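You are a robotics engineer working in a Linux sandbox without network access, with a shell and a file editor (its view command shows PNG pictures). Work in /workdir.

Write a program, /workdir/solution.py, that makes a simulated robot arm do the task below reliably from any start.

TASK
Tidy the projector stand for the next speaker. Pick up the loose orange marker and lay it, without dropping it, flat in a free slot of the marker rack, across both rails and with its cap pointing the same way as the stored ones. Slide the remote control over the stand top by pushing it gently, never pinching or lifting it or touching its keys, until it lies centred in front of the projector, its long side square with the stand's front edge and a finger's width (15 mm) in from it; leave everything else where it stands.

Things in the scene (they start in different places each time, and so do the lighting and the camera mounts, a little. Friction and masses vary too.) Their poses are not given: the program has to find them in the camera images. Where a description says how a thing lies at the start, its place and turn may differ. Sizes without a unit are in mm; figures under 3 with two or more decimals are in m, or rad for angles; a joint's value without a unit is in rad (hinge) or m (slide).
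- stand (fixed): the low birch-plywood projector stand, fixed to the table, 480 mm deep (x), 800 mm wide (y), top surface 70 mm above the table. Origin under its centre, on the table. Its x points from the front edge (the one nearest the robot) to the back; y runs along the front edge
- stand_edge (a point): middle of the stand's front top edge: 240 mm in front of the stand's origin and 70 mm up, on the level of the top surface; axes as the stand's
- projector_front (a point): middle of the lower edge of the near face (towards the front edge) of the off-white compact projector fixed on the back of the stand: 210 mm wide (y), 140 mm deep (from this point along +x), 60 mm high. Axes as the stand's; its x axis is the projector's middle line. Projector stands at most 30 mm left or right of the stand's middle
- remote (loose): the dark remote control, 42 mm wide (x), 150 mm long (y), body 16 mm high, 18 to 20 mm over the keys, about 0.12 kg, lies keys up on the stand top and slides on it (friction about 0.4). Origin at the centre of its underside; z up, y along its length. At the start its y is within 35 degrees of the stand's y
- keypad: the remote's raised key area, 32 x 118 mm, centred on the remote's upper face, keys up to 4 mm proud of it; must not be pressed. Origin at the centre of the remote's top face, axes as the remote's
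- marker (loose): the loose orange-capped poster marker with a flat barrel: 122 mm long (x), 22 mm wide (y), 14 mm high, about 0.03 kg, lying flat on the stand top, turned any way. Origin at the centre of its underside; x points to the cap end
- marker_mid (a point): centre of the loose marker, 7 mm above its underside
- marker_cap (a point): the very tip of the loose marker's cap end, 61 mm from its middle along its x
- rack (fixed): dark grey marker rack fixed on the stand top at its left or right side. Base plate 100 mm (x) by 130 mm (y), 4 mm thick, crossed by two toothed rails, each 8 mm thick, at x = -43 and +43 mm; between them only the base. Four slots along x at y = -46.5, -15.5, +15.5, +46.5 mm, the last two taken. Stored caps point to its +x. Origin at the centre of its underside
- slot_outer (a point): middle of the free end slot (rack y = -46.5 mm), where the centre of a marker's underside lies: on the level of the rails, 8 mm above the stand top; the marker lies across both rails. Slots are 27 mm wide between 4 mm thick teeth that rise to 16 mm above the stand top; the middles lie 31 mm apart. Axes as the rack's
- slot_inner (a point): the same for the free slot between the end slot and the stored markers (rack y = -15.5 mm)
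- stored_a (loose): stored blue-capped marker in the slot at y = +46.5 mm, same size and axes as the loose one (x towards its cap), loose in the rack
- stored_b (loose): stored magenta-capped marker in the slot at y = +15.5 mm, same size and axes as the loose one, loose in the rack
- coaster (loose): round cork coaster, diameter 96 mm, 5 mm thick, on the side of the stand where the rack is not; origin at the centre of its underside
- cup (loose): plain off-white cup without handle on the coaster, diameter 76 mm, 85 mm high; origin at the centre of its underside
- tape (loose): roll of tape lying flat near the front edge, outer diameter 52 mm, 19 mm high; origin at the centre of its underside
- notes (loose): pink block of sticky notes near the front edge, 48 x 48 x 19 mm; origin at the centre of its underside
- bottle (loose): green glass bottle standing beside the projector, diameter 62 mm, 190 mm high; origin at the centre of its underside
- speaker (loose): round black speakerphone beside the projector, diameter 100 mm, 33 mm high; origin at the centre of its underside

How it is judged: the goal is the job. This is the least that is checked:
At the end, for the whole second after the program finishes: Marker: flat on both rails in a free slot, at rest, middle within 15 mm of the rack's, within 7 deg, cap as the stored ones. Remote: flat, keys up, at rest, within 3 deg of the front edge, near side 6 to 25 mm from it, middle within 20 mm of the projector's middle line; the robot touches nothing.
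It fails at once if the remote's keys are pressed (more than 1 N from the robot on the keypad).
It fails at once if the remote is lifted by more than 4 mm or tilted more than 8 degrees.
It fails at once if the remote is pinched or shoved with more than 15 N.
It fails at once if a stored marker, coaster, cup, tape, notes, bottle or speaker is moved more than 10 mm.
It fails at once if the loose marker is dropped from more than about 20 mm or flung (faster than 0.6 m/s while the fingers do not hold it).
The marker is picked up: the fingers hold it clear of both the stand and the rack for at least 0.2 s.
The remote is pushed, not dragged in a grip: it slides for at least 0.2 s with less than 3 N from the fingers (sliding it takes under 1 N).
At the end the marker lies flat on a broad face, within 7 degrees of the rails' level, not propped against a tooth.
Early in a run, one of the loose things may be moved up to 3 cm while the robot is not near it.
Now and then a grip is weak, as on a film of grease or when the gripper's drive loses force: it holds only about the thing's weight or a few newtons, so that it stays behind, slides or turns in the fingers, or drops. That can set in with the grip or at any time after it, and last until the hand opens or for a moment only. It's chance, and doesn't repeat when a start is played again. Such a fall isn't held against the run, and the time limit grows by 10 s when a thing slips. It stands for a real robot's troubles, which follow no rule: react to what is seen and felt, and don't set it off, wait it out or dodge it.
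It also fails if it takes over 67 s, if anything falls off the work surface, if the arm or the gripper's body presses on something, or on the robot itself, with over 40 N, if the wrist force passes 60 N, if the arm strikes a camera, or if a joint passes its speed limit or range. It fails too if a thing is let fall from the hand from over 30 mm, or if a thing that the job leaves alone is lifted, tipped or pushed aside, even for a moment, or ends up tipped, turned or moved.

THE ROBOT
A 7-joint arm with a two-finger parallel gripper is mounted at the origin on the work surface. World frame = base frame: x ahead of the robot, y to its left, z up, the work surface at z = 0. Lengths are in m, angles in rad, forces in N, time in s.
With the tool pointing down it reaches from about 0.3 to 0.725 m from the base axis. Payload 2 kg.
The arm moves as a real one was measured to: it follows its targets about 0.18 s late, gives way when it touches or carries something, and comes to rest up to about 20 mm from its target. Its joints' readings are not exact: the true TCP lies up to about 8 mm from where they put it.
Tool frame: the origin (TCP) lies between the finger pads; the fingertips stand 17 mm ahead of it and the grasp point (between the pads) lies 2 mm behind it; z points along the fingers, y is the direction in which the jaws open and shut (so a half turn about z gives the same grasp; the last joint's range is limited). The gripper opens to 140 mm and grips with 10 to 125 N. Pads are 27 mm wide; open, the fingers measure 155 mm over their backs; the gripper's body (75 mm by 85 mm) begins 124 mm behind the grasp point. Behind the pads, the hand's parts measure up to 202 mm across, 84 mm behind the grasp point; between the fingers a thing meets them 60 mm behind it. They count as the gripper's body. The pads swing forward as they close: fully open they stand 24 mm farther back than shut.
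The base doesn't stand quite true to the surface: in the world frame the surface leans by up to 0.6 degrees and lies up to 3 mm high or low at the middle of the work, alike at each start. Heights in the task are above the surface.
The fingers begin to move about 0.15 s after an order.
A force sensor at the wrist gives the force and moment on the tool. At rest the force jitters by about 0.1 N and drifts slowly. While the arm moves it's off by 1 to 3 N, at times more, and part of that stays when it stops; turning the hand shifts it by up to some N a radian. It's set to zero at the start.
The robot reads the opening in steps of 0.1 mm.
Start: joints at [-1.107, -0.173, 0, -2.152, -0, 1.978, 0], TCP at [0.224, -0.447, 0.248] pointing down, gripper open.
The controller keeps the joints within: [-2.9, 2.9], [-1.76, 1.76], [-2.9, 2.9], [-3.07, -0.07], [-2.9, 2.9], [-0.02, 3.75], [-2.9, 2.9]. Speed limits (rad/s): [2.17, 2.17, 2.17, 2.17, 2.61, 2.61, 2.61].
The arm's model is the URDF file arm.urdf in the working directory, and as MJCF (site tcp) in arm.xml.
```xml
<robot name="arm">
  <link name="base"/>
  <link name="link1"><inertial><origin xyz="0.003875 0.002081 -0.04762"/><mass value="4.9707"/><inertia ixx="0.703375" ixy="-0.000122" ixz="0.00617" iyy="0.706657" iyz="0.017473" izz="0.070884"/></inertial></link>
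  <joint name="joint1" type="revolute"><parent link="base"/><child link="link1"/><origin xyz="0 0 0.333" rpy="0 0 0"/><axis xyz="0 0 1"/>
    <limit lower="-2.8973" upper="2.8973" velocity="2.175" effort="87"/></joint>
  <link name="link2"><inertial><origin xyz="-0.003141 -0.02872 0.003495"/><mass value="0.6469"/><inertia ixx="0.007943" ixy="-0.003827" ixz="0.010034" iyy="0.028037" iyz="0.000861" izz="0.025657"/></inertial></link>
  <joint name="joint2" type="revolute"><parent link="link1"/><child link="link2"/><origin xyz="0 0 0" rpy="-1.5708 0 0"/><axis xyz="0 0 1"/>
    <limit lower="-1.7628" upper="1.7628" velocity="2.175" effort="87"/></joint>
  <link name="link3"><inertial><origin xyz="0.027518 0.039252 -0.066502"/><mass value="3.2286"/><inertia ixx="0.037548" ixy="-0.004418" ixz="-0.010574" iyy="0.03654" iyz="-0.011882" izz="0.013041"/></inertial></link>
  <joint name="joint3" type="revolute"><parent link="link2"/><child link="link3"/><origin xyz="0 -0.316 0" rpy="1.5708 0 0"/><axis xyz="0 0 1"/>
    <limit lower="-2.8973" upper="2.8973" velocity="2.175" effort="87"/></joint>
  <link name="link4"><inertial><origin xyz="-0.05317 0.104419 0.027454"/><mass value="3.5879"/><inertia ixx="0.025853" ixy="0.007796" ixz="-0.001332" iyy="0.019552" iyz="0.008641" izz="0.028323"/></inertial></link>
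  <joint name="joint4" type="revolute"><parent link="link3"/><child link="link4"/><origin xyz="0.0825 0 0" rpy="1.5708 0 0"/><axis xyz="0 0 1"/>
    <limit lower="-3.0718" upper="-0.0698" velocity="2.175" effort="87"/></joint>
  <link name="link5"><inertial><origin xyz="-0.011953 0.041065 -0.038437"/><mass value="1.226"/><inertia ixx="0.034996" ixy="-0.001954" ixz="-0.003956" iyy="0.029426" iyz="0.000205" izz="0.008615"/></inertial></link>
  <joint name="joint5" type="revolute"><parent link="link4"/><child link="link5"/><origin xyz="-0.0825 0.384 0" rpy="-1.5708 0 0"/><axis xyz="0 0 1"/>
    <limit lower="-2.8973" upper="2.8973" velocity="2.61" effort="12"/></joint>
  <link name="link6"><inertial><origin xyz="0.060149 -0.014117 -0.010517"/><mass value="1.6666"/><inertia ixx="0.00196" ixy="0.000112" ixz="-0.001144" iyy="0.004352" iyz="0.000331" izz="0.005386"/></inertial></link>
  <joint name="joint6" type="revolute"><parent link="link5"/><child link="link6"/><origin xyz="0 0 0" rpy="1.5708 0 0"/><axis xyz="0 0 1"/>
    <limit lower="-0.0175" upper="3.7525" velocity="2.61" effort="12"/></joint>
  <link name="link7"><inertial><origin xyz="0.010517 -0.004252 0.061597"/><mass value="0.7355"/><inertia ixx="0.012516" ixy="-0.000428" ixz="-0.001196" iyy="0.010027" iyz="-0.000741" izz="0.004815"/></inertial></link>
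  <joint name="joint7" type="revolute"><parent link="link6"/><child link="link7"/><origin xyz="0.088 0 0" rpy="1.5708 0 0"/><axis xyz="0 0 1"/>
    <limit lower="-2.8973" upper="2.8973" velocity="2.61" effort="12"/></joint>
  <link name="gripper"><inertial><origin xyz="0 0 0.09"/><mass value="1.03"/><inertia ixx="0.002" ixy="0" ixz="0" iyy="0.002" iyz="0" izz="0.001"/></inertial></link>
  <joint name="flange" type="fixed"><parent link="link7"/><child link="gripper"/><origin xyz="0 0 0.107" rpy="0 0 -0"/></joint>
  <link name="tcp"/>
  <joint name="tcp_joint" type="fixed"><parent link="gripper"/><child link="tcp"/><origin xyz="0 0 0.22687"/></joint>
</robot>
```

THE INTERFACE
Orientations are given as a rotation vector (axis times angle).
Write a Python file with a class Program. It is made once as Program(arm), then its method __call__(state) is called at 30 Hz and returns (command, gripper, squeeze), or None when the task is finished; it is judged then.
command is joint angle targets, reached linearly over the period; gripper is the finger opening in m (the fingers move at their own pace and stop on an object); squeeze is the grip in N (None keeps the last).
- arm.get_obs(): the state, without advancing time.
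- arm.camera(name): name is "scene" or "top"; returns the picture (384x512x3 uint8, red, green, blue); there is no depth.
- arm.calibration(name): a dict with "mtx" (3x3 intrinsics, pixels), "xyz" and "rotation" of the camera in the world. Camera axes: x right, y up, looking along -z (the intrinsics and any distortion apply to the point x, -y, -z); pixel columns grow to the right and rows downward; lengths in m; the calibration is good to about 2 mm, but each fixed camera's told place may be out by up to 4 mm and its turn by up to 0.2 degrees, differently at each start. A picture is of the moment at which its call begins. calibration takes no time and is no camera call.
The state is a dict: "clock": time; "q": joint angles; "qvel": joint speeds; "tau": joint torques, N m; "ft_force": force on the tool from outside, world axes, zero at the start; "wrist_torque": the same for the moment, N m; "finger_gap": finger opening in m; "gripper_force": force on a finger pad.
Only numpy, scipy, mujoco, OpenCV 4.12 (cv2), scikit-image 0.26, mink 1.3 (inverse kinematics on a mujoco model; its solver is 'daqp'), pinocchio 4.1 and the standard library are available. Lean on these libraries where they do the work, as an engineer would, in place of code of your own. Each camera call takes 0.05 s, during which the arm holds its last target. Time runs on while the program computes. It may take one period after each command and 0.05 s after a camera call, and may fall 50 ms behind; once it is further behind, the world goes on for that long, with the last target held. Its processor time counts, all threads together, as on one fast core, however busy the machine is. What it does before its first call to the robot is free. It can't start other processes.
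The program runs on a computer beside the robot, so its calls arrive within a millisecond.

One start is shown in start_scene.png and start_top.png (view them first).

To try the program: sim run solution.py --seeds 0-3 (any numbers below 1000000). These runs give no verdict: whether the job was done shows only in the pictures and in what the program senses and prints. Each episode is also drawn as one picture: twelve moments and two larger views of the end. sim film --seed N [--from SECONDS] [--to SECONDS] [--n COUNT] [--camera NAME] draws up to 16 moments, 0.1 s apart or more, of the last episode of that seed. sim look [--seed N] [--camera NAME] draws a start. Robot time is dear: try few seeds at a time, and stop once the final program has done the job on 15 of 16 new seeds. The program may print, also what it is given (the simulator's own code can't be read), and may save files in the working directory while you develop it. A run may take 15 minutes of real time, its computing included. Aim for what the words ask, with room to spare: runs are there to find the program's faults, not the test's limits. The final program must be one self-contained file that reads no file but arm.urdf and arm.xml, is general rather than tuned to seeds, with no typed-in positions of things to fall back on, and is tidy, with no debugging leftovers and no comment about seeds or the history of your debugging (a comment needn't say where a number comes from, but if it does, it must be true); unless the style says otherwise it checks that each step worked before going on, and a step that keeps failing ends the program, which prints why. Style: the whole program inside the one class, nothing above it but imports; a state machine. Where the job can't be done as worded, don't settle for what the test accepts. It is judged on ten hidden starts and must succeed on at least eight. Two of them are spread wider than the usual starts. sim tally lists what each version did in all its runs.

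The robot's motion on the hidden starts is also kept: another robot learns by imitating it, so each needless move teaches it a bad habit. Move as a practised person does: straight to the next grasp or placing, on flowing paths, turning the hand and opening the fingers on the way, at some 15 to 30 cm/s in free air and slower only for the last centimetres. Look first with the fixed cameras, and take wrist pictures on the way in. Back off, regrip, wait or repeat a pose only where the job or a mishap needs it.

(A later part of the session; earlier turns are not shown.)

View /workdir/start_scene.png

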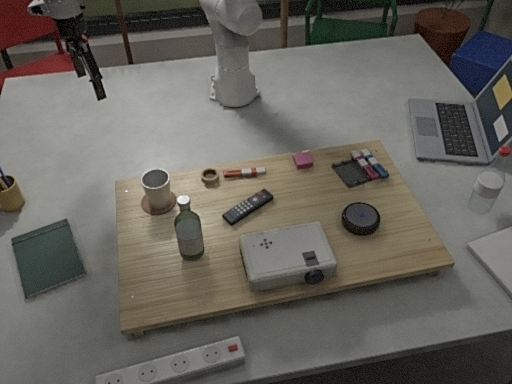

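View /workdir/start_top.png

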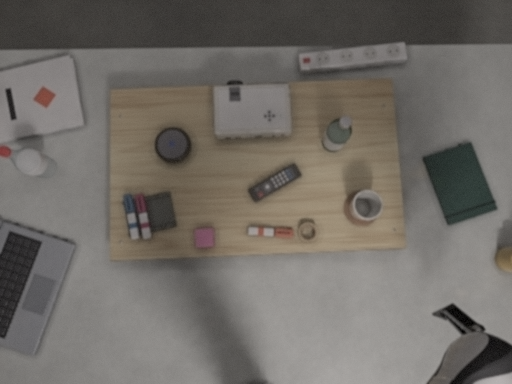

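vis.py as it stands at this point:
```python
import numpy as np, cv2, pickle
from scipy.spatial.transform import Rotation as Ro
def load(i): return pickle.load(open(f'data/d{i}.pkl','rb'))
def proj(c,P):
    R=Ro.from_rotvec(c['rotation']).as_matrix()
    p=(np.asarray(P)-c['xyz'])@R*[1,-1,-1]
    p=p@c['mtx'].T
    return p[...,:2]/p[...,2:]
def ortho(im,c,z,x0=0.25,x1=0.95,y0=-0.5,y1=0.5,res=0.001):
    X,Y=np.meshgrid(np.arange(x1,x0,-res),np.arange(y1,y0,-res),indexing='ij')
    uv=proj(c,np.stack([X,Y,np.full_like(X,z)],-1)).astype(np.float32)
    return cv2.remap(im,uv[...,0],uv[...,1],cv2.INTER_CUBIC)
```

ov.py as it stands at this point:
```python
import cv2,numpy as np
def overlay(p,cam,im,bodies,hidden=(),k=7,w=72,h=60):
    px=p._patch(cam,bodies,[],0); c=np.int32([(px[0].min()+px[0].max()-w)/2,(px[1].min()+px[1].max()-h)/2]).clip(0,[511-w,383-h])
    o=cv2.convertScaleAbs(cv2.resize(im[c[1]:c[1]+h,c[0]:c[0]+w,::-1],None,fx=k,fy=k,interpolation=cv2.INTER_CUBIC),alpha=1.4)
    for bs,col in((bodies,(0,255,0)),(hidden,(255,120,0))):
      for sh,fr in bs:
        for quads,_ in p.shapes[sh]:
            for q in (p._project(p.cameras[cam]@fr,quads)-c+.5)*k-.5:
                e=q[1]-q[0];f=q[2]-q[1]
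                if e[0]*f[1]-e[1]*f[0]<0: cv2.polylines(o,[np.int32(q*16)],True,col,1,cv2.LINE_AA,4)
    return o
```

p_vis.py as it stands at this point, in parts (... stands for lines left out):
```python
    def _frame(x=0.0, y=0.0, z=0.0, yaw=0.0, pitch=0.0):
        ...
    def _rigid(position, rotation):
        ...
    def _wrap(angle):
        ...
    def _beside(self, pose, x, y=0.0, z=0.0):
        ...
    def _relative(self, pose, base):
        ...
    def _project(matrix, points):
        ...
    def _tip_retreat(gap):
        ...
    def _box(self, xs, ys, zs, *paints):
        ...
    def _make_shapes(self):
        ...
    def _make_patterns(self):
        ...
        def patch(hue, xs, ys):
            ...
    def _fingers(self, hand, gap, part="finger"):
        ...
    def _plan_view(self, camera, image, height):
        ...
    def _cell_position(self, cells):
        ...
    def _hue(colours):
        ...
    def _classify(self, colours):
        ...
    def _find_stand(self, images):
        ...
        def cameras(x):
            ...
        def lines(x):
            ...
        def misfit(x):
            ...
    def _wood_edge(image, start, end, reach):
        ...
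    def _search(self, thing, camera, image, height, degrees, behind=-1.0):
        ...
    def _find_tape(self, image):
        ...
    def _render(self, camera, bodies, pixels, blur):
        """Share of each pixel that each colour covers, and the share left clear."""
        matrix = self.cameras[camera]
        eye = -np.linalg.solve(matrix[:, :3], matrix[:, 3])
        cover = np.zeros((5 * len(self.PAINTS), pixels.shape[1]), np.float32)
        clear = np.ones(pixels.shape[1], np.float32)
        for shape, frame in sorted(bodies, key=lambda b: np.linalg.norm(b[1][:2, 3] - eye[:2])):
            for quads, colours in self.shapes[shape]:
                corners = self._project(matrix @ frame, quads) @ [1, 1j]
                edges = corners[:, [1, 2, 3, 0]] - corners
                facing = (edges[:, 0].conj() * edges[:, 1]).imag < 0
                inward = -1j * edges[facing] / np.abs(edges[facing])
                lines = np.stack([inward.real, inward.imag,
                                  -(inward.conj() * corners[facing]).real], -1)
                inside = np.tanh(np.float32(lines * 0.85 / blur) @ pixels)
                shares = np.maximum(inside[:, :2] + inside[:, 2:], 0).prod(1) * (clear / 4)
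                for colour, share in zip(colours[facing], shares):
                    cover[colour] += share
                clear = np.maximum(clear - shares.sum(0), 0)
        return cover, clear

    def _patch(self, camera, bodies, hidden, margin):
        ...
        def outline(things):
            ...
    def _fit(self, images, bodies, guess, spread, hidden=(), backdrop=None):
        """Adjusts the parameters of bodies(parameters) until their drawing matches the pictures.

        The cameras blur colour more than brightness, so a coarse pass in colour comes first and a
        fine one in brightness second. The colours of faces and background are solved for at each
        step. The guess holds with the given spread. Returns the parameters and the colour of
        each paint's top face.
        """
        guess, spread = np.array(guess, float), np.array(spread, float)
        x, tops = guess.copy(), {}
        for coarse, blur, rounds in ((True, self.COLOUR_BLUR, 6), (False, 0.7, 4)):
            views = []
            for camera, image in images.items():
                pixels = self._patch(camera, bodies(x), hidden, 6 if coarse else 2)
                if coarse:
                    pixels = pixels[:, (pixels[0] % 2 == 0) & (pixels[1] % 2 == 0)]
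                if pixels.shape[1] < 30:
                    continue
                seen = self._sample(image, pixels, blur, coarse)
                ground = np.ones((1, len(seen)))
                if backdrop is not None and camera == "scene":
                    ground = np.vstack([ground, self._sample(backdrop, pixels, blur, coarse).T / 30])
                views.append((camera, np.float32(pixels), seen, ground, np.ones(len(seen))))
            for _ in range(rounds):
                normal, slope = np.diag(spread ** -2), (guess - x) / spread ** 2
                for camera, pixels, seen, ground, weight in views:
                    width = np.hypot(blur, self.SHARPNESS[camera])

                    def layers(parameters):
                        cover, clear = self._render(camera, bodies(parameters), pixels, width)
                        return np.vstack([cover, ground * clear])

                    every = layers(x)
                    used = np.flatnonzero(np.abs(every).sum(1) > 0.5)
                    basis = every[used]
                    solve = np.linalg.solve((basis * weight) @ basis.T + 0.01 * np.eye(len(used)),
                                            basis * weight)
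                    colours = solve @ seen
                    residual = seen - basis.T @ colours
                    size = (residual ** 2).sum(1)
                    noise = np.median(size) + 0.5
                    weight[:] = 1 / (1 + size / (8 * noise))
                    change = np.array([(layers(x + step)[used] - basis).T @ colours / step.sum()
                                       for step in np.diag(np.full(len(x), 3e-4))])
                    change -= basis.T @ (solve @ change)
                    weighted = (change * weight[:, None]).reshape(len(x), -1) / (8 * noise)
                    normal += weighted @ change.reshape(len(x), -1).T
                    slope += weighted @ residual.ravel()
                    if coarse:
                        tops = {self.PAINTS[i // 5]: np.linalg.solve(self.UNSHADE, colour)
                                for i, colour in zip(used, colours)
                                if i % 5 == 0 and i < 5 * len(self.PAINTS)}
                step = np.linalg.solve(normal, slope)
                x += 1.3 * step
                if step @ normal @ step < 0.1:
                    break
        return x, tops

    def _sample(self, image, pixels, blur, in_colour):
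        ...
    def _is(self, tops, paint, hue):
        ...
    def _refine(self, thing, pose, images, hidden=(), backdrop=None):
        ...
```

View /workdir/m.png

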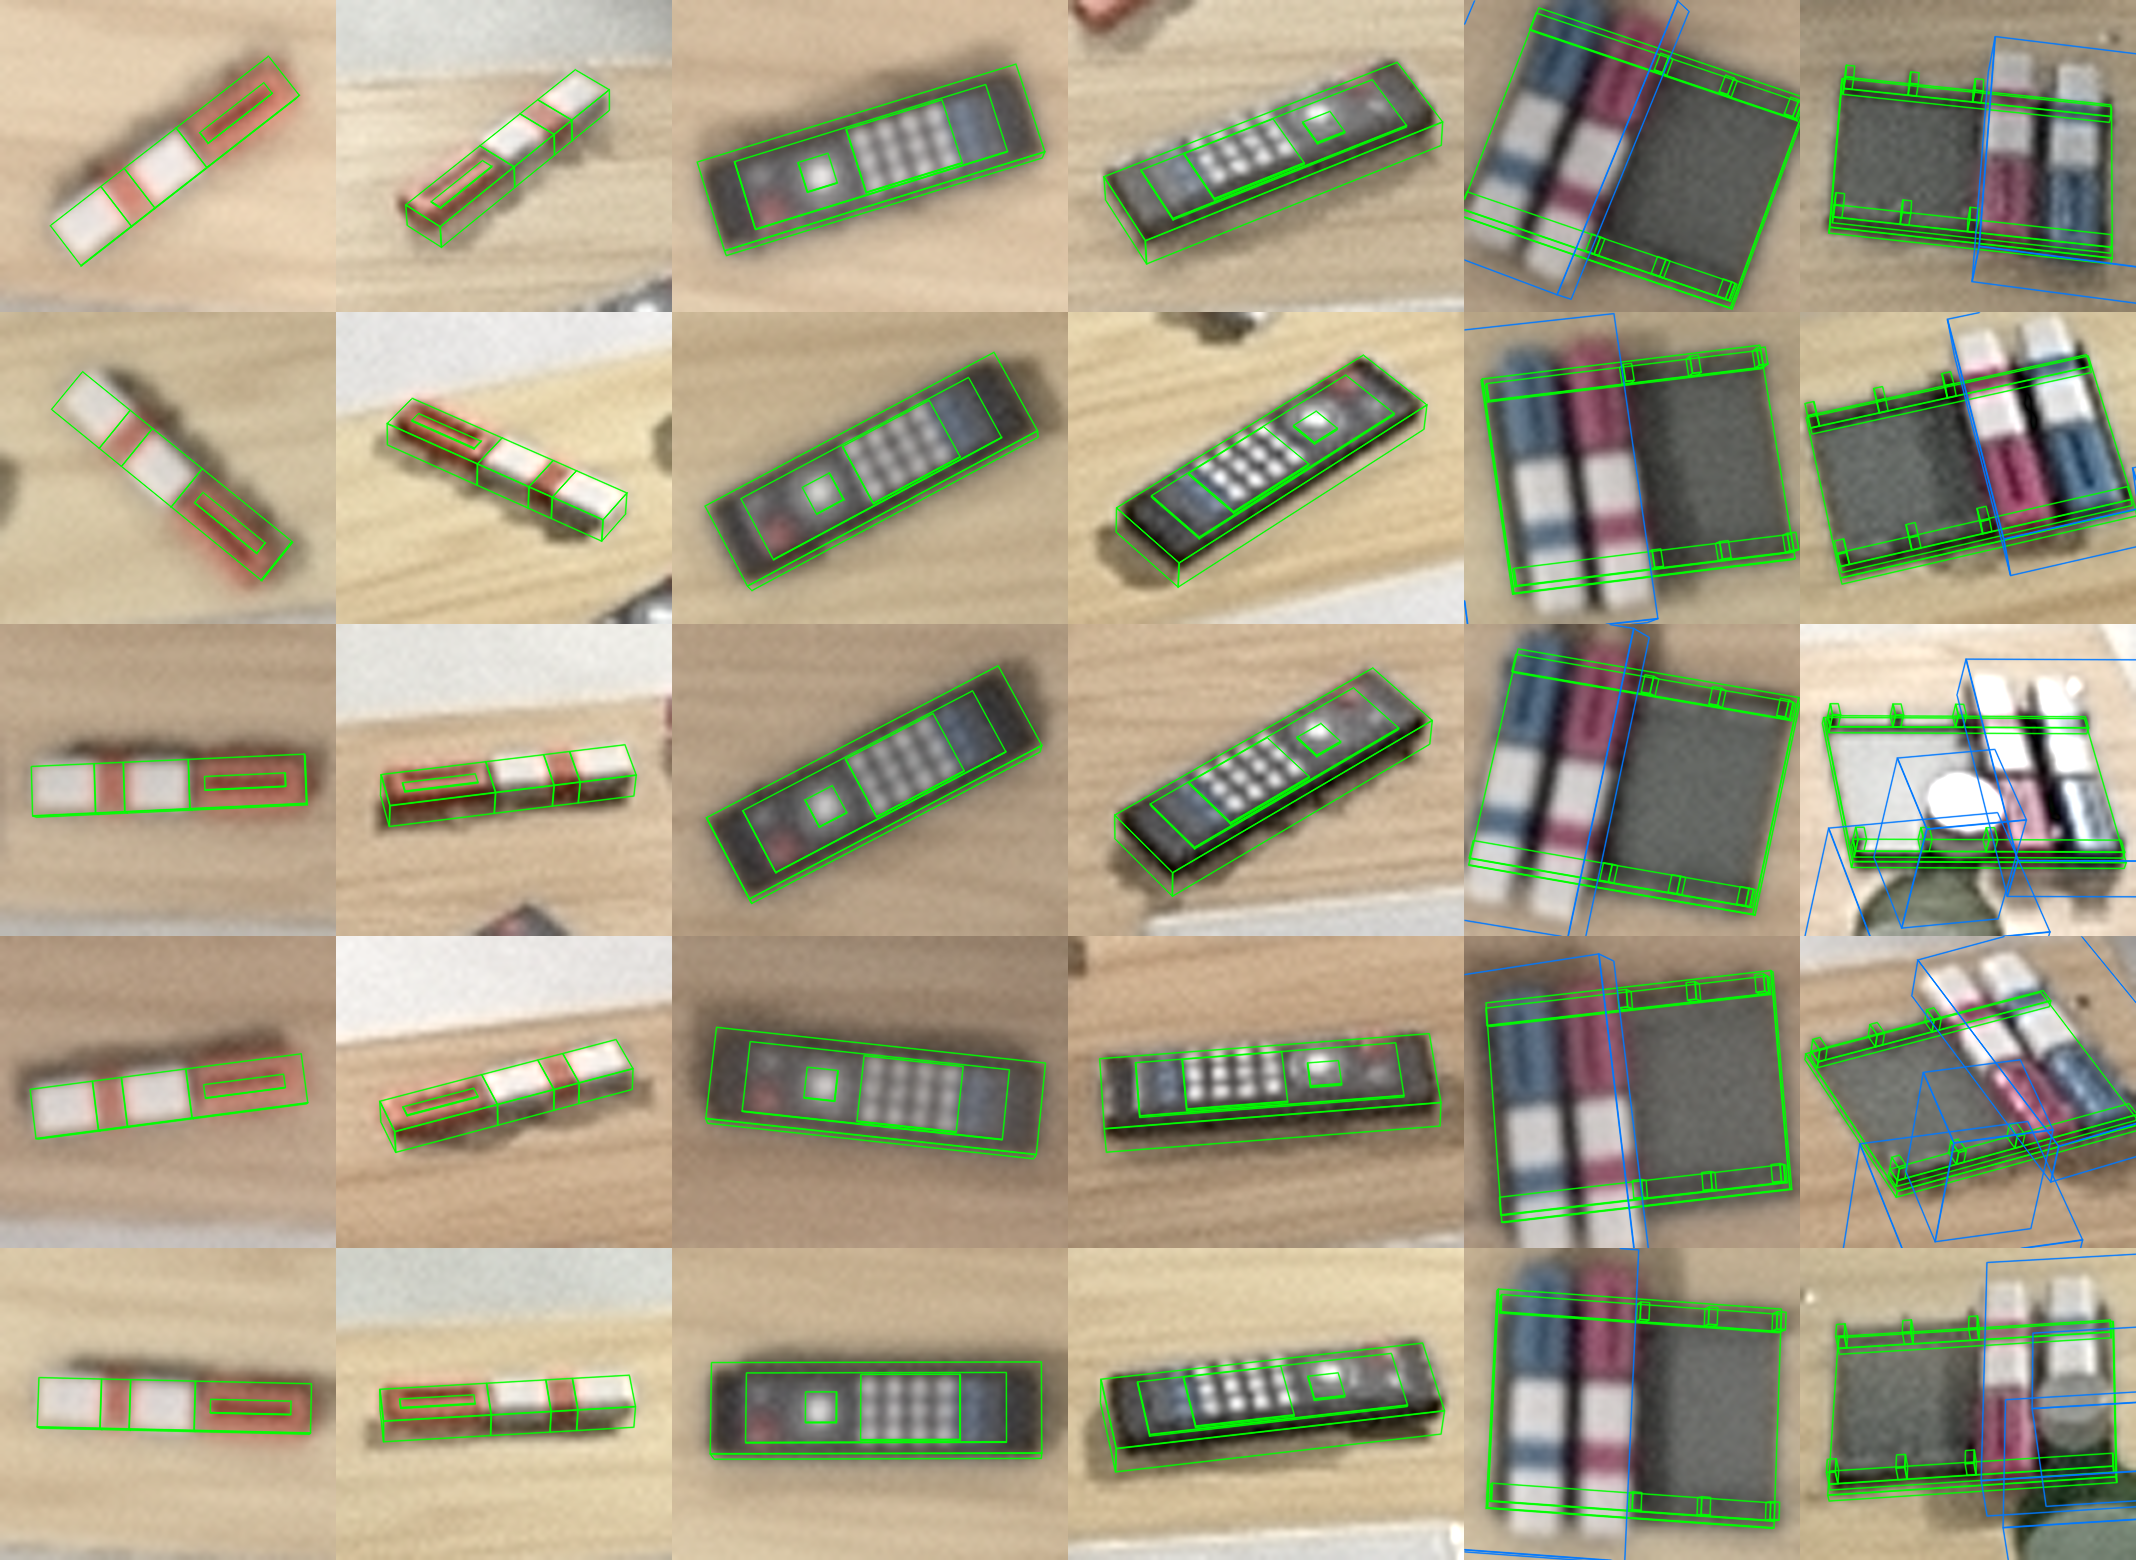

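```bash
cd /workdir; cat > tv5.py <<'E'
import sys,pickle,os
src=open('p_head.py').read()+open('p_vis.py').read()
exec(src)
from vis import load
np.set_printoptions(suppress=True,precision=1,linewidth=200)
U=np.array([1e3,1e3,1e3,57.3]); S=[]
for i in range(14):
    d=load(i); p=Program(); p.patterns=p._make_patterns(); p.arm=type('A',(),{'calibration':staticmethod(lambda n:d['cal'][n])})
    ims={n:np.float32(np.mean(d['im'][n],0)) for n in('top','scene')}; p._find_stand(ims)
    S.append((p.cameras,ims,{th:p._search(th,'top',ims['top'],h,dg,0 if th=='bottle' else -1) for th,h,dg in[('marker',.014,np.arange(0,360,6)),('remote',.016,np.arange(-60,61,5)),('rack',.01,np.arange(0,360,5)),('bottle',.09,[0])]}))
pickle.dump(S,open('S.pkl','wb'))
for s in S: print(s[2]['bottle']*1e3)
o=[]
for c,ims,R in S:
    p.cameras=c
    a=p._plan_view('top',ims['top'],.19); b=p._plan_view('scene',ims['scene'],.19)
    o.append(np.hstack([a,b])[::-1,::-1][:150])
cv2.imwrite('m.png',np.hstack([np.vstack(o[:7]),np.vstack(o[7:])])[...,::-1]*1.4)
E
python tv5.py
cat > tv6.py <<'E'
import sys,pickle,os
os.environ['OMP_NUM_THREADS']='1'
import numpy as np
np.set_printoptions(suppress=True,precision=1,linewidth=200)
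S=pickle.load(open('S.pkl','rb')); U=np.array([1e3,1e3,1e3,57.3])
def test(name,th,reps=[],shape=None):
    src=open('p_head.py').read()+open('p_vis.py').read()
    src=src.replace('"finger")\n    SH','"finger","s1","s2","s3","s4","s5","s6")\n    SH')
    for a,b in reps: assert a in src,a; src=src.replace(a,b)
    g={}; exec(src,g); p=g['Program'](); p.shapes=p._make_shapes()
    if shape: p.shapes[th]=shape(p._box,p.shapes[th])
    D=[]
    for i,(c,ims,R) in enumerate(S):
        p.cameras=c; r=R[th]
        if th=='rack': r=p._beside(r,0,-.005)
        hid=([('stored',p._frame(*r))] if th=='rack' else [])
        a,b=[p._refine(th,r,{n:ims[n]},hid)[0] for n in ims]
        if th=='rack': a,b=p._beside(a,0,-.0465),p._beside(b,0,-.0465)
        D.append((p._relative(b,a)*U)[[0,1,3]])
    D=np.array(D); print(th,name,D.mean(0),D.std(0),D[:,0 if th=='remote' else 1])
def sk(hx,hy,w): return lambda box,s:s+[box((-hx-w,-hx),(-hy,hy),(0,.01),'s1'),box((hx,hx+w),(-hy,hy),(0,.01),'s2'),box((-hx,hx),(-hy-w,-hy),(0,.01),'s3'),box((-hx,hx),(hy,hy+w),(0,.01),'s4')]
long=[("BLUR, 6), (False, 0.7, 4)","BLUR, 10), (False, 0.7, 12)"),("< 0.1:","< 0.003:")]
if __name__=='__main__':
  for th,h in(('marker',(61,11)),('remote',(21,75)),('rack',(50,65))):
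    test('base',th); test('long',th,long); test('coarse only',th,[("BLUR, 6), (False, 0.7, 4)","BLUR, 10),")]); test('skirt',th,long,sk(*h,7))
    test('robust',th,long+[("size / (8 * noise)","size / (2 * noise)")]); test('sharp',th,long+[("False, 0.7","False, 0.45")])
E
python tv6.py
```

View /workdir/m.png

```text
[  60.6 -202.9    0.     0. ]
[  72. -202.    0.    0.]
[  69.1 -194.2    0.     0. ]
[  67.2 -198.3    0.     0. ]
[ 60. 188.   0.   0.]
[ 64.2 194.4   0.    0. ]
[ 57. 212.   0.   0.]
[  72.7 -209.1    0.     0. ]
[ 72.8 224.    0.    0. ]
[  67.3 -196.4    0.     0. ]
[ 52. 194.   0.   0.]
[ 63.2 226.4   0.    0. ]
[  59.3 -218.3    0.     0. ]
[ 52. 178.   0.   0.]
marker base [ 0.1  1.4 -0.6] [1.2 2.2 2.1] [ 4.2  1.8  0.7 -1.2  0.2  5.   4.4 -1.2 -1.   1.  -0.3 -0.3  4.7  1.3]
marker long [ 0.1  1.3 -0.5] [1.2 2.4 1.9] [ 3.2  0.3  0.6 -1.2  0.2  5.1  3.5 -1.2 -1.   1.  -0.3 -0.3  6.9  1.5]
marker coarse only [-0.3  1.6  0. ] [1.5 2.7 0.9] [ 5.1  4.6  2.  -1.4 -2.4  4.4  5.2 -2.9  1.   1.6  3.2  0.5  2.9 -1.2]
marker skirt [-0.3  0.2 -0.5] [0.9 1.  1. ] [-0.5  0.4  0.5 -1.5  0.4  1.4  0.4 -1.1 -0.9  0.8  0.  -0.5  2.2  0.9]
marker robust [ 0.1  1.1 -0.6] [1.1 2.  2. ] [ 3.8  0.6  0.6 -1.   0.4  2.   3.1 -0.9 -0.9  1.  -0.2 -0.2  6.2  0.7]
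marker sharp [-0.   1.2 -0.4] [1.  2.4 2.1] [ 4.1 -0.7  0.6 -0.9  0.2  5.4  2.9 -1.  -1.1  0.6 -0.5 -0.3  6.4  1.7]
remote base [ 2.9 -0.1  0.1] [2.  1.5 0.7] [ 4.7  4.  -1.1  1.1  5.   3.8  4.3  4.8  4.   2.8  0.9 -0.2  4.5  2. ]
remote long [ 2.  -0.1 -0. ] [3.  1.5 0.6] [ 5.6  3.7 -1.4 -2.4  6.1  3.6  3.7  5.1  4.2 -0.7 -1.6 -1.6  4.3 -0.8]
remote coarse only [4. 0. 0.] [0.9 1.2 0.5] [4.7 4.  1.8 3.9 4.6 4.2 4.9 5.2 4.2 4.  3.5 2.7 5.2 3.5]
remote skirt [ 0.6 -0.1  0.1] [2.4 1.4 0.6] [ 4.8  1.2 -1.8 -2.3  4.2  0.2  2.6  2.7  1.5 -1.9 -1.5 -2.2  2.2 -0.8]
remote robust [ 2.5 -0.1 -0.1] [2.9 1.6 0.6] [ 5.4  3.8 -1.6 -2.2  6.2  3.5  4.   5.3  4.6  4.  -0.9 -1.5  4.3  0.3]
remote sharp [ 1.5 -0.  -0. ] [2.8 1.5 0.5] [ 5.5  3.4 -1.4 -2.3  4.4  3.1  1.8  4.5  4.2 -1.4 -1.6 -1.6  3.6 -1.3]
rack base [ 0.8 -0.7  0. ] [1.6 1.5 0.6] [-0.9 -0.6 -0.8 -0.5 -0.5  3.5 -3.3 -0.4 -2.1 -2.7 -0.  -0.7 -0.9 -0.4]
rack long [ 0.8 -0.7  0. ] [1.7 1.5 0.6] [-0.9 -0.5 -0.8 -0.5 -0.5  3.6 -3.2 -0.5 -2.  -2.7 -0.  -0.7 -0.7 -0.4]
rack coarse only [ 1.4 -0.3 -0.1] [1.2 0.8 0.8] [ 0.1 -0.4 -0.1 -0.6 -0.6  1.7 -2.   0.  -0.7 -1.4 -0.1 -0.1 -0.8  0.3]
rack skirt [-0.1 -0.5 -0.1] [2.1 1.4 0.6] [-0.6 -0.4 -0.1 -0.7 -0.1  2.6 -4.2  0.  -1.6 -1.9  0.3 -0.2 -0.1  0.2]
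rack robust [ 0.8 -0.8  0. ] [1.7 1.5 0.6] [-1.1 -0.6 -0.9 -0.4 -0.6  3.4 -3.2 -0.3 -1.9 -2.9 -0.2 -0.6 -0.9 -0.4]
rack sharp [ 0.6 -0.8  0.1] [1.6 1.4 0.5] [-1.1 -0.5 -1.2 -0.6 -0.6  3.2 -3.4 -0.4 -2.  -2.6  0.  -0.8 -0.6 -0.4]
[ WARN:0@2.725] global loadsave.cpp:1063 imwrite_ Unsupported depth image for selected encoder is fallbacked to CV_8U.
```

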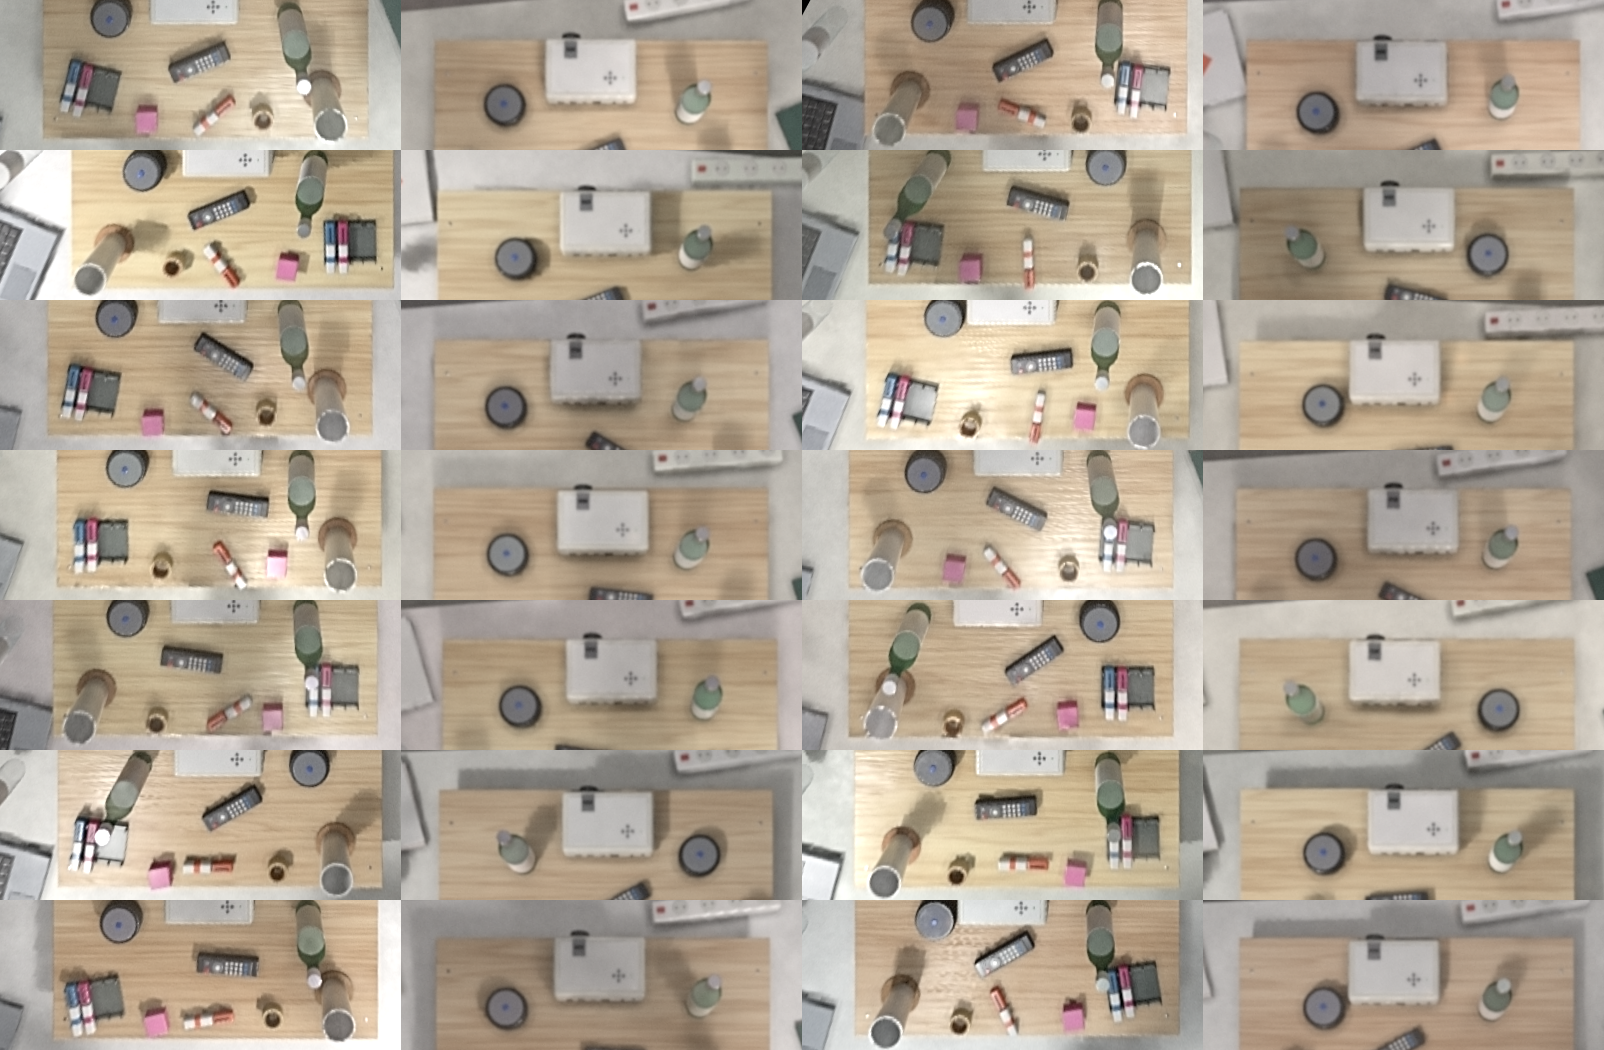

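```bash
cd /workdir; cat > tv7.py <<'E'
from tv6 import *
def tie(f=lambda b,s:s):
    def g(box,s):
        return [(q,np.where(c%5>0,16,c)) for q,c in f(box,s)]
    return g
def rem(z0,zk,grid,w=0):
    def f(box,s):
        ks=[box((-15,15),(-38,7),(zk-.01,zk),'keys')] if not grid else [box((-14,14),(y-3.5,y+3.5),(zk-.01,zk),'keys') for y in(2.5,-9,-21,-32.5)]
        o=ks+[box((-5,5),(20,30),(zk-.01,zk),'dial'),box((-15,15),(-58,58),(17,17.01),'keypad'),box((-21,21),(-75,75),(z0,16),'body')]
        return sk(21,75,w)(box,o) if w else o
    return f
test('tie','rack',long,tie()); test('tie skirt','rack',long,tie(sk(50,65,7)))
for z0 in(0,4):
  for grid in(0,1):
    for w in(0,7): test(f'{z0} {grid} {w}','remote',long,tie(rem(z0,19,grid,w)))
src=open('p_head.py').read()+open('p_vis.py').read()
for a,b in long: src=src.replace(a,b)
exec(src); p=Program(); p.shapes=p._make_shapes(); p.shapes['rack']=tie()(None,p.shapes['rack'])
for i,(c,ims,R) in enumerate(S):
    p.cameras=c; r=p._beside(R['rack'],0,-.005); hid=[('stored',p._frame(*r))]
    a,b=[p._refine('rack',r,{n:ims[n]},hid)[0] for n in ims]
    o=[]
    for y in(.0155,.0465):
        for n in ims:
            m=p._refine('marker',p._beside(a,0,y,.008),{n:ims[n]},backdrop=None)[0]; o.append((p._relative(m,p._beside(a,0,y))*U)[[0,1,3]])
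    print(i,(p._relative(b,a)*U)[[0,1,3]],*o)
E
python tv7.py
```

```text
rack tie [ 1.  -0.7  0. ] [1.8 0.3 0.4] [-1.  -0.8 -0.6 -0.1 -0.8 -0.5 -0.8 -0.6 -0.6 -1.1 -0.  -0.9 -0.9 -0.5]
rack tie skirt [-0.   0.1  0. ] [2.3 0.7 0.6] [-0.7 -0.6  0.2  1.1 -0.1  0.6 -0.1 -0.   1.8 -1.   0.3 -0.2 -0.3  0.3]
remote 0 0 0 [ 0.6  0.2 -0. ] [1.8 1.1 0.6] [ 4.1  0.9 -1.4 -1.7  2.   1.3  1.6  1.8  0.8 -1.2 -0.9 -1.4  3.  -0.8]
remote 0 0 7 [-0.4 -0.  -0. ] [1.2 1.1 0.5] [ 1.3 -1.3 -2.  -1.6  0.6 -0.3  0.9  0.3  0.6 -1.9 -1.1 -2.2  1.3 -0.8]
remote 0 1 0 [0.6 0.1 0. ] [1.6 0.7 0.6] [ 3.6  0.6 -1.3 -1.6  1.9  1.4  1.8  2.4  0.7 -1.  -1.1 -1.2  2.4 -0.6]
remote 0 1 7 [-0.4 -0.   0. ] [1.2 0.7 0.5] [ 1.2 -1.5 -1.8 -1.5  0.9 -0.2  1.1  0.4  0.7 -1.7 -1.1 -2.   1.1 -0.7]
remote 4 0 0 [ 2.1 -0.1 -0. ] [1.3 1.  0.5] [4.5 1.8 0.7 0.8 3.4 2.4 3.1 3.5 2.8 1.  1.1 0.6 3.7 0.5]
remote 4 0 7 [ 1.5 -0.2  0. ] [1.1 1.1 0.4] [ 3.2  0.6  0.4  0.8  2.7  1.   3.   2.7  2.5  1.   1.  -0.   2.5  0.2]
remote 4 1 0 [ 2.1 -0.1 -0. ] [1.2 0.6 0.5] [4.1 1.7 0.8 0.9 3.2 2.3 3.1 3.6 2.7 1.2 0.9 0.7 3.6 0.6]
remote 4 1 7 [ 1.5 -0.2  0.1] [1.  0.6 0.4] [2.8 0.6 0.5 0.9 2.7 1.1 3.  2.7 2.4 1.2 0.9 0.2 2.3 0.3]
0 [-0.5 -1.   0.1] [-1.7 -4.4 -2.2] [-2.5 -3.9 -1.5] [ 2.3 -5.1 -2.4] [ 1.7 -4.6 -2.8]
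1 [ 1.2 -0.8  0.1] [-2.4  4.   1.5] [-2.1  0.4 -0.5] [ -1.8 -10.3   0.5] [-1.8 -1.3 -1. ]
2 [-0.  -0.6  0.4] [-1.7 -3.3 -0.5] [-2.5 -2.8 -0.7] [-0.5 -4.  -1. ] [-1.1 -4.   0.1]
3 [ 0.7 -0.1 -0.1] [ 3.3 -2.6 -1.2] [ 2.4 -3.5 -1.5] [ 1.3 -4.1 -2.5] [ 1.6 -3.8 -2.3]
4 [ 1.  -0.8 -0.1] [ 1.7  0.3 -0.1] [-1.1  1.   0.5] [1.2 0.4 0.3] [-5.4  0.8  2.5]
5 [-3.  -0.5  0.9] [-5.6 -2.2 -0.6] [-6.9 12.6  1.7] [-3.2 -3.  -1.2] [-2.9 -2.6 -1.1]
6 [ 0.8 -0.8  0.8] [-8.8 -4.7  1.2] [-8.5 -5.9  0.7] [-9.2 -4.5  0.8] [-8.5 -5.1  0.2]
7 [-1.1 -0.6  0.3] [-4.3  0.4  0.2] [-5.5  0.5  1.3] [0.5 0.8 0.1] [-2.1 -0.1  0.4]
8 [ 3.6 -0.6 -0.5] [-5.  -2.2 -0.8] [-5.2 -2.9 -1.8] [-2.1 -2.7 -1.5] [-1.9 -2.1 -1.5]
9 [ 2.4 -1.1 -0.5] [ 2.2 -2.2 -1.2] [ 0.4 -1.7 -0.4] [ 2.1 -3.2 -1.8] [ 1.7 -3.  -1. ]
10 [ 2.9 -0.   0.2] [-0.1  1.2  1.9] [-1.5  0.2 -0.2] [-1.3  1.   0.9] [-10.3   0.2  -0.2]
11 [ 0.1 -0.9 -0.4] [-1.   1.4  0.1] [-2.2  1.5  0.1] [ 1.9  1.1 -0.9] [ 0.5  0.8 -0.7]
12 [ 5.2 -0.9 -0.3] [1.3 2.8 1.5] [1.3 1.3 1.6] [ 1.  -9.1 -2. ] [-1.   0.8 -0.1]
13 [ 0.2 -0.5 -0.3] [1.3 2.9 1.1] [ 1.2  0.1 -0.3] [-4.   2.1  0.3] [-3.6 -0.5 -0.3]
```

```bash
cd /workdir; cat > tv8.py <<'E'
from tv6 import *; from ov import overlay
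src=open('p_head.py').read()+open('p_vis.py').read()
for a,b in long: src=src.replace(a,b)
exec(src); p=Program(); p.shapes=p._make_shapes(); p.shapes['rack']=[(q,np.where(c%5>0,16,c)) for q,c in p.shapes['rack']]
out=[]
for i in (0,3,6,11):
    c,ims,R=S[i]
    p.cameras=c; r=p._beside(R['rack'],0,-.005); hid=[('stored',p._frame(*r))]
    a=p._refine('rack',r,ims,hid)[0]; row=[]
    for n in ims:
        m=p._refine('marker',p._beside(a,0,.0155,.008),{n:ims[n]},backdrop=None)[0]
        row.append(overlay(p,n,ims[n],[('marker',p._frame(*m))],[('marker',p._frame(*p._beside(a,0,.0465,.008)))],k=10,w=50,h=50))
        p.shapes['x']=[(q*0+q.mean((0,1)),c) for q,c in p.shapes['marker']]
        row.append(overlay(p,n,ims[n],[('x',p._frame(*m))],k=10,w=50,h=50))
    out.append(np.hstack(row))
cv2.imwrite('m.png',np.vstack(out))
E
python tv8.py
```

View /workdir/m.png

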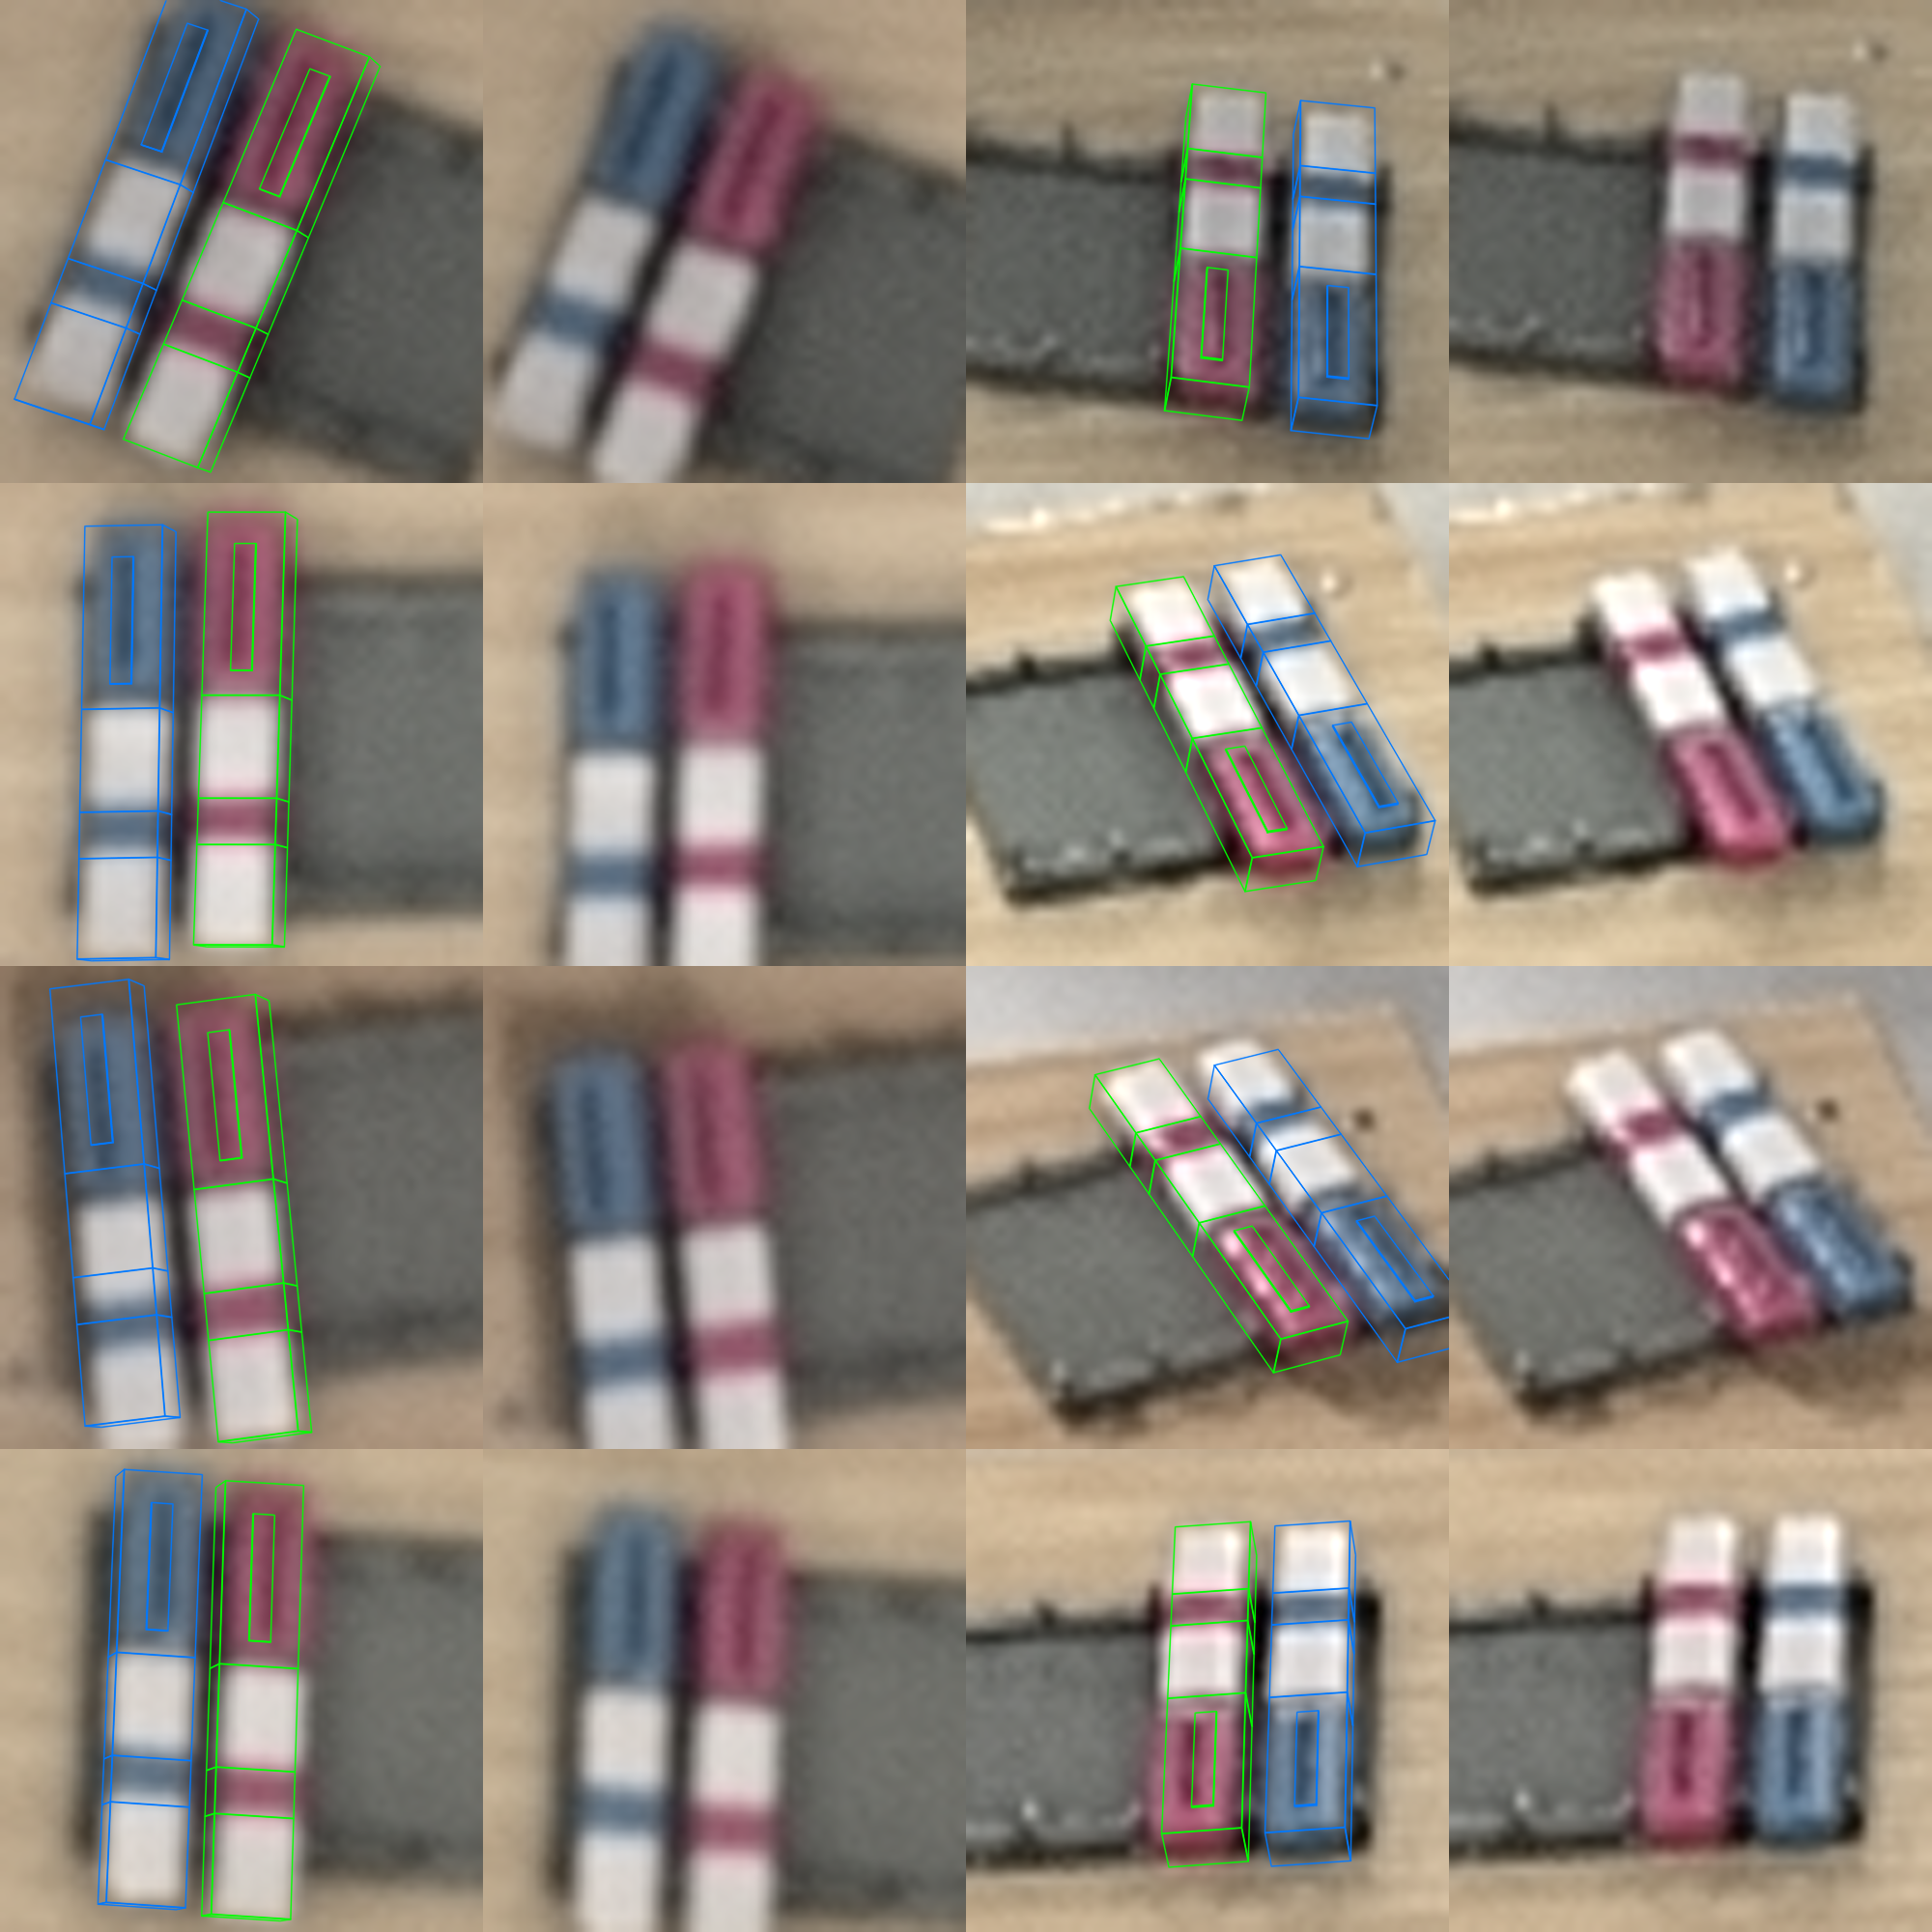

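```bash
cd /workdir; cat > tv9.py <<'E'
from tv6 import *
src=open('p_head.py').read()+open('p_vis.py').read()
for a,b in long: src=src.replace(a,b)
src=src.replace("key=lambda b: np.linalg.norm(b[1][:2, 3] - eye[:2])","key=lambda b: np.linalg.norm(b[1][:2, 3] - eye[:2])+(b[0]=='rack')").replace('"finger")\n    SH','"finger","cap2")\n    SH')
exec(src); p=Program(); p.shapes=p._make_shapes(); p.shapes['rack']=[(q,np.where(c%5>0,16,c)) for q,c in p.shapes['rack']]
for z0,z1,w in((0,14,11),(1,12.5,11),(2,11,11),(1,12.5,10.3)):
  for k,cap in(('a','cap'),('b','cap2')): p.shapes[k]=[p._box((16,52),(-3,3),(14,14.5),'clip'),p._box((-61,-33,-20,9,60),(-w,w),(z0,z1),'barrel',cap,'barrel',cap)]
  O=[]
  for i,(c,ims,R) in enumerate(S):
    p.cameras=c; r=p._beside(R['rack'],0,-.005); hid=[('stored',p._frame(*r))]; o=[r[1]]
    for n in ims:
        a=p._refine('rack',r,{n:ims[n]},hid)[0]
        x,_=p._fit({n:ims[n]},lambda x:[('rack',p._frame(*a)),('a',p._frame(*p._beside(a,x[0],.0155+x[1],.008))),('b',p._frame(*p._beside(a,x[2],.0465+x[3],.008)))],[0]*4,[.005,.002]*2)
        o+=list(x[[1,3]]*1e3)
    O.append(o)
  O=np.array(O); L=O[:,0]>0
  print(z0,z1,w,'left',np.median(O[L,1:],0),'right',np.median(O[~L,1:],0))
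  if z1==12.5 and w==11: print(O.T)
E
python tv9.py
```

```text
0 14 11 left [-2.7 -2.5 -2.3 -3.1] right [1.4 1.6 1.7 1.8]
1 12.5 11 left [-2.4 -2.2 -1.9 -2.4] right [1.1 1.4 1.6 1.6]
[[ 0.3 -0.3  0.3  0.3 -0.3  0.3  0.3 -0.3  0.3  0.3 -0.3 -0.3 -0.3 -0.3]
 [-4.1  2.7 -3.2 -2.4  0.8 -2.2 -5.4  0.8 -1.9 -1.8  0.4  1.1  1.9  2.1]
 [-3.3  3.  -2.5 -2.2  0.6 -1.6 -4.9  0.8 -1.5 -1.3  0.8  1.4  2.1  2.7]
 [-3.   0.6 -1.9 -2.9  1.8 -0.1 -4.3  1.6 -1.6 -0.9  0.1  2.3  2.   0.4]
 [-3.   0.5 -2.9 -2.4  1.6 -1.6 -3.6  3.  -0.8 -1.5  0.8  2.2  1.9  0.3]]
2 11 11 left [-2.1 -1.9 -1.6 -1.8] right [0.9 1.2 1.5 1.5]
1 12.5 10.3 left [-2.4 -2.1 -2.1 -2.7] right [1.2 1.4 1.  1.3]
```

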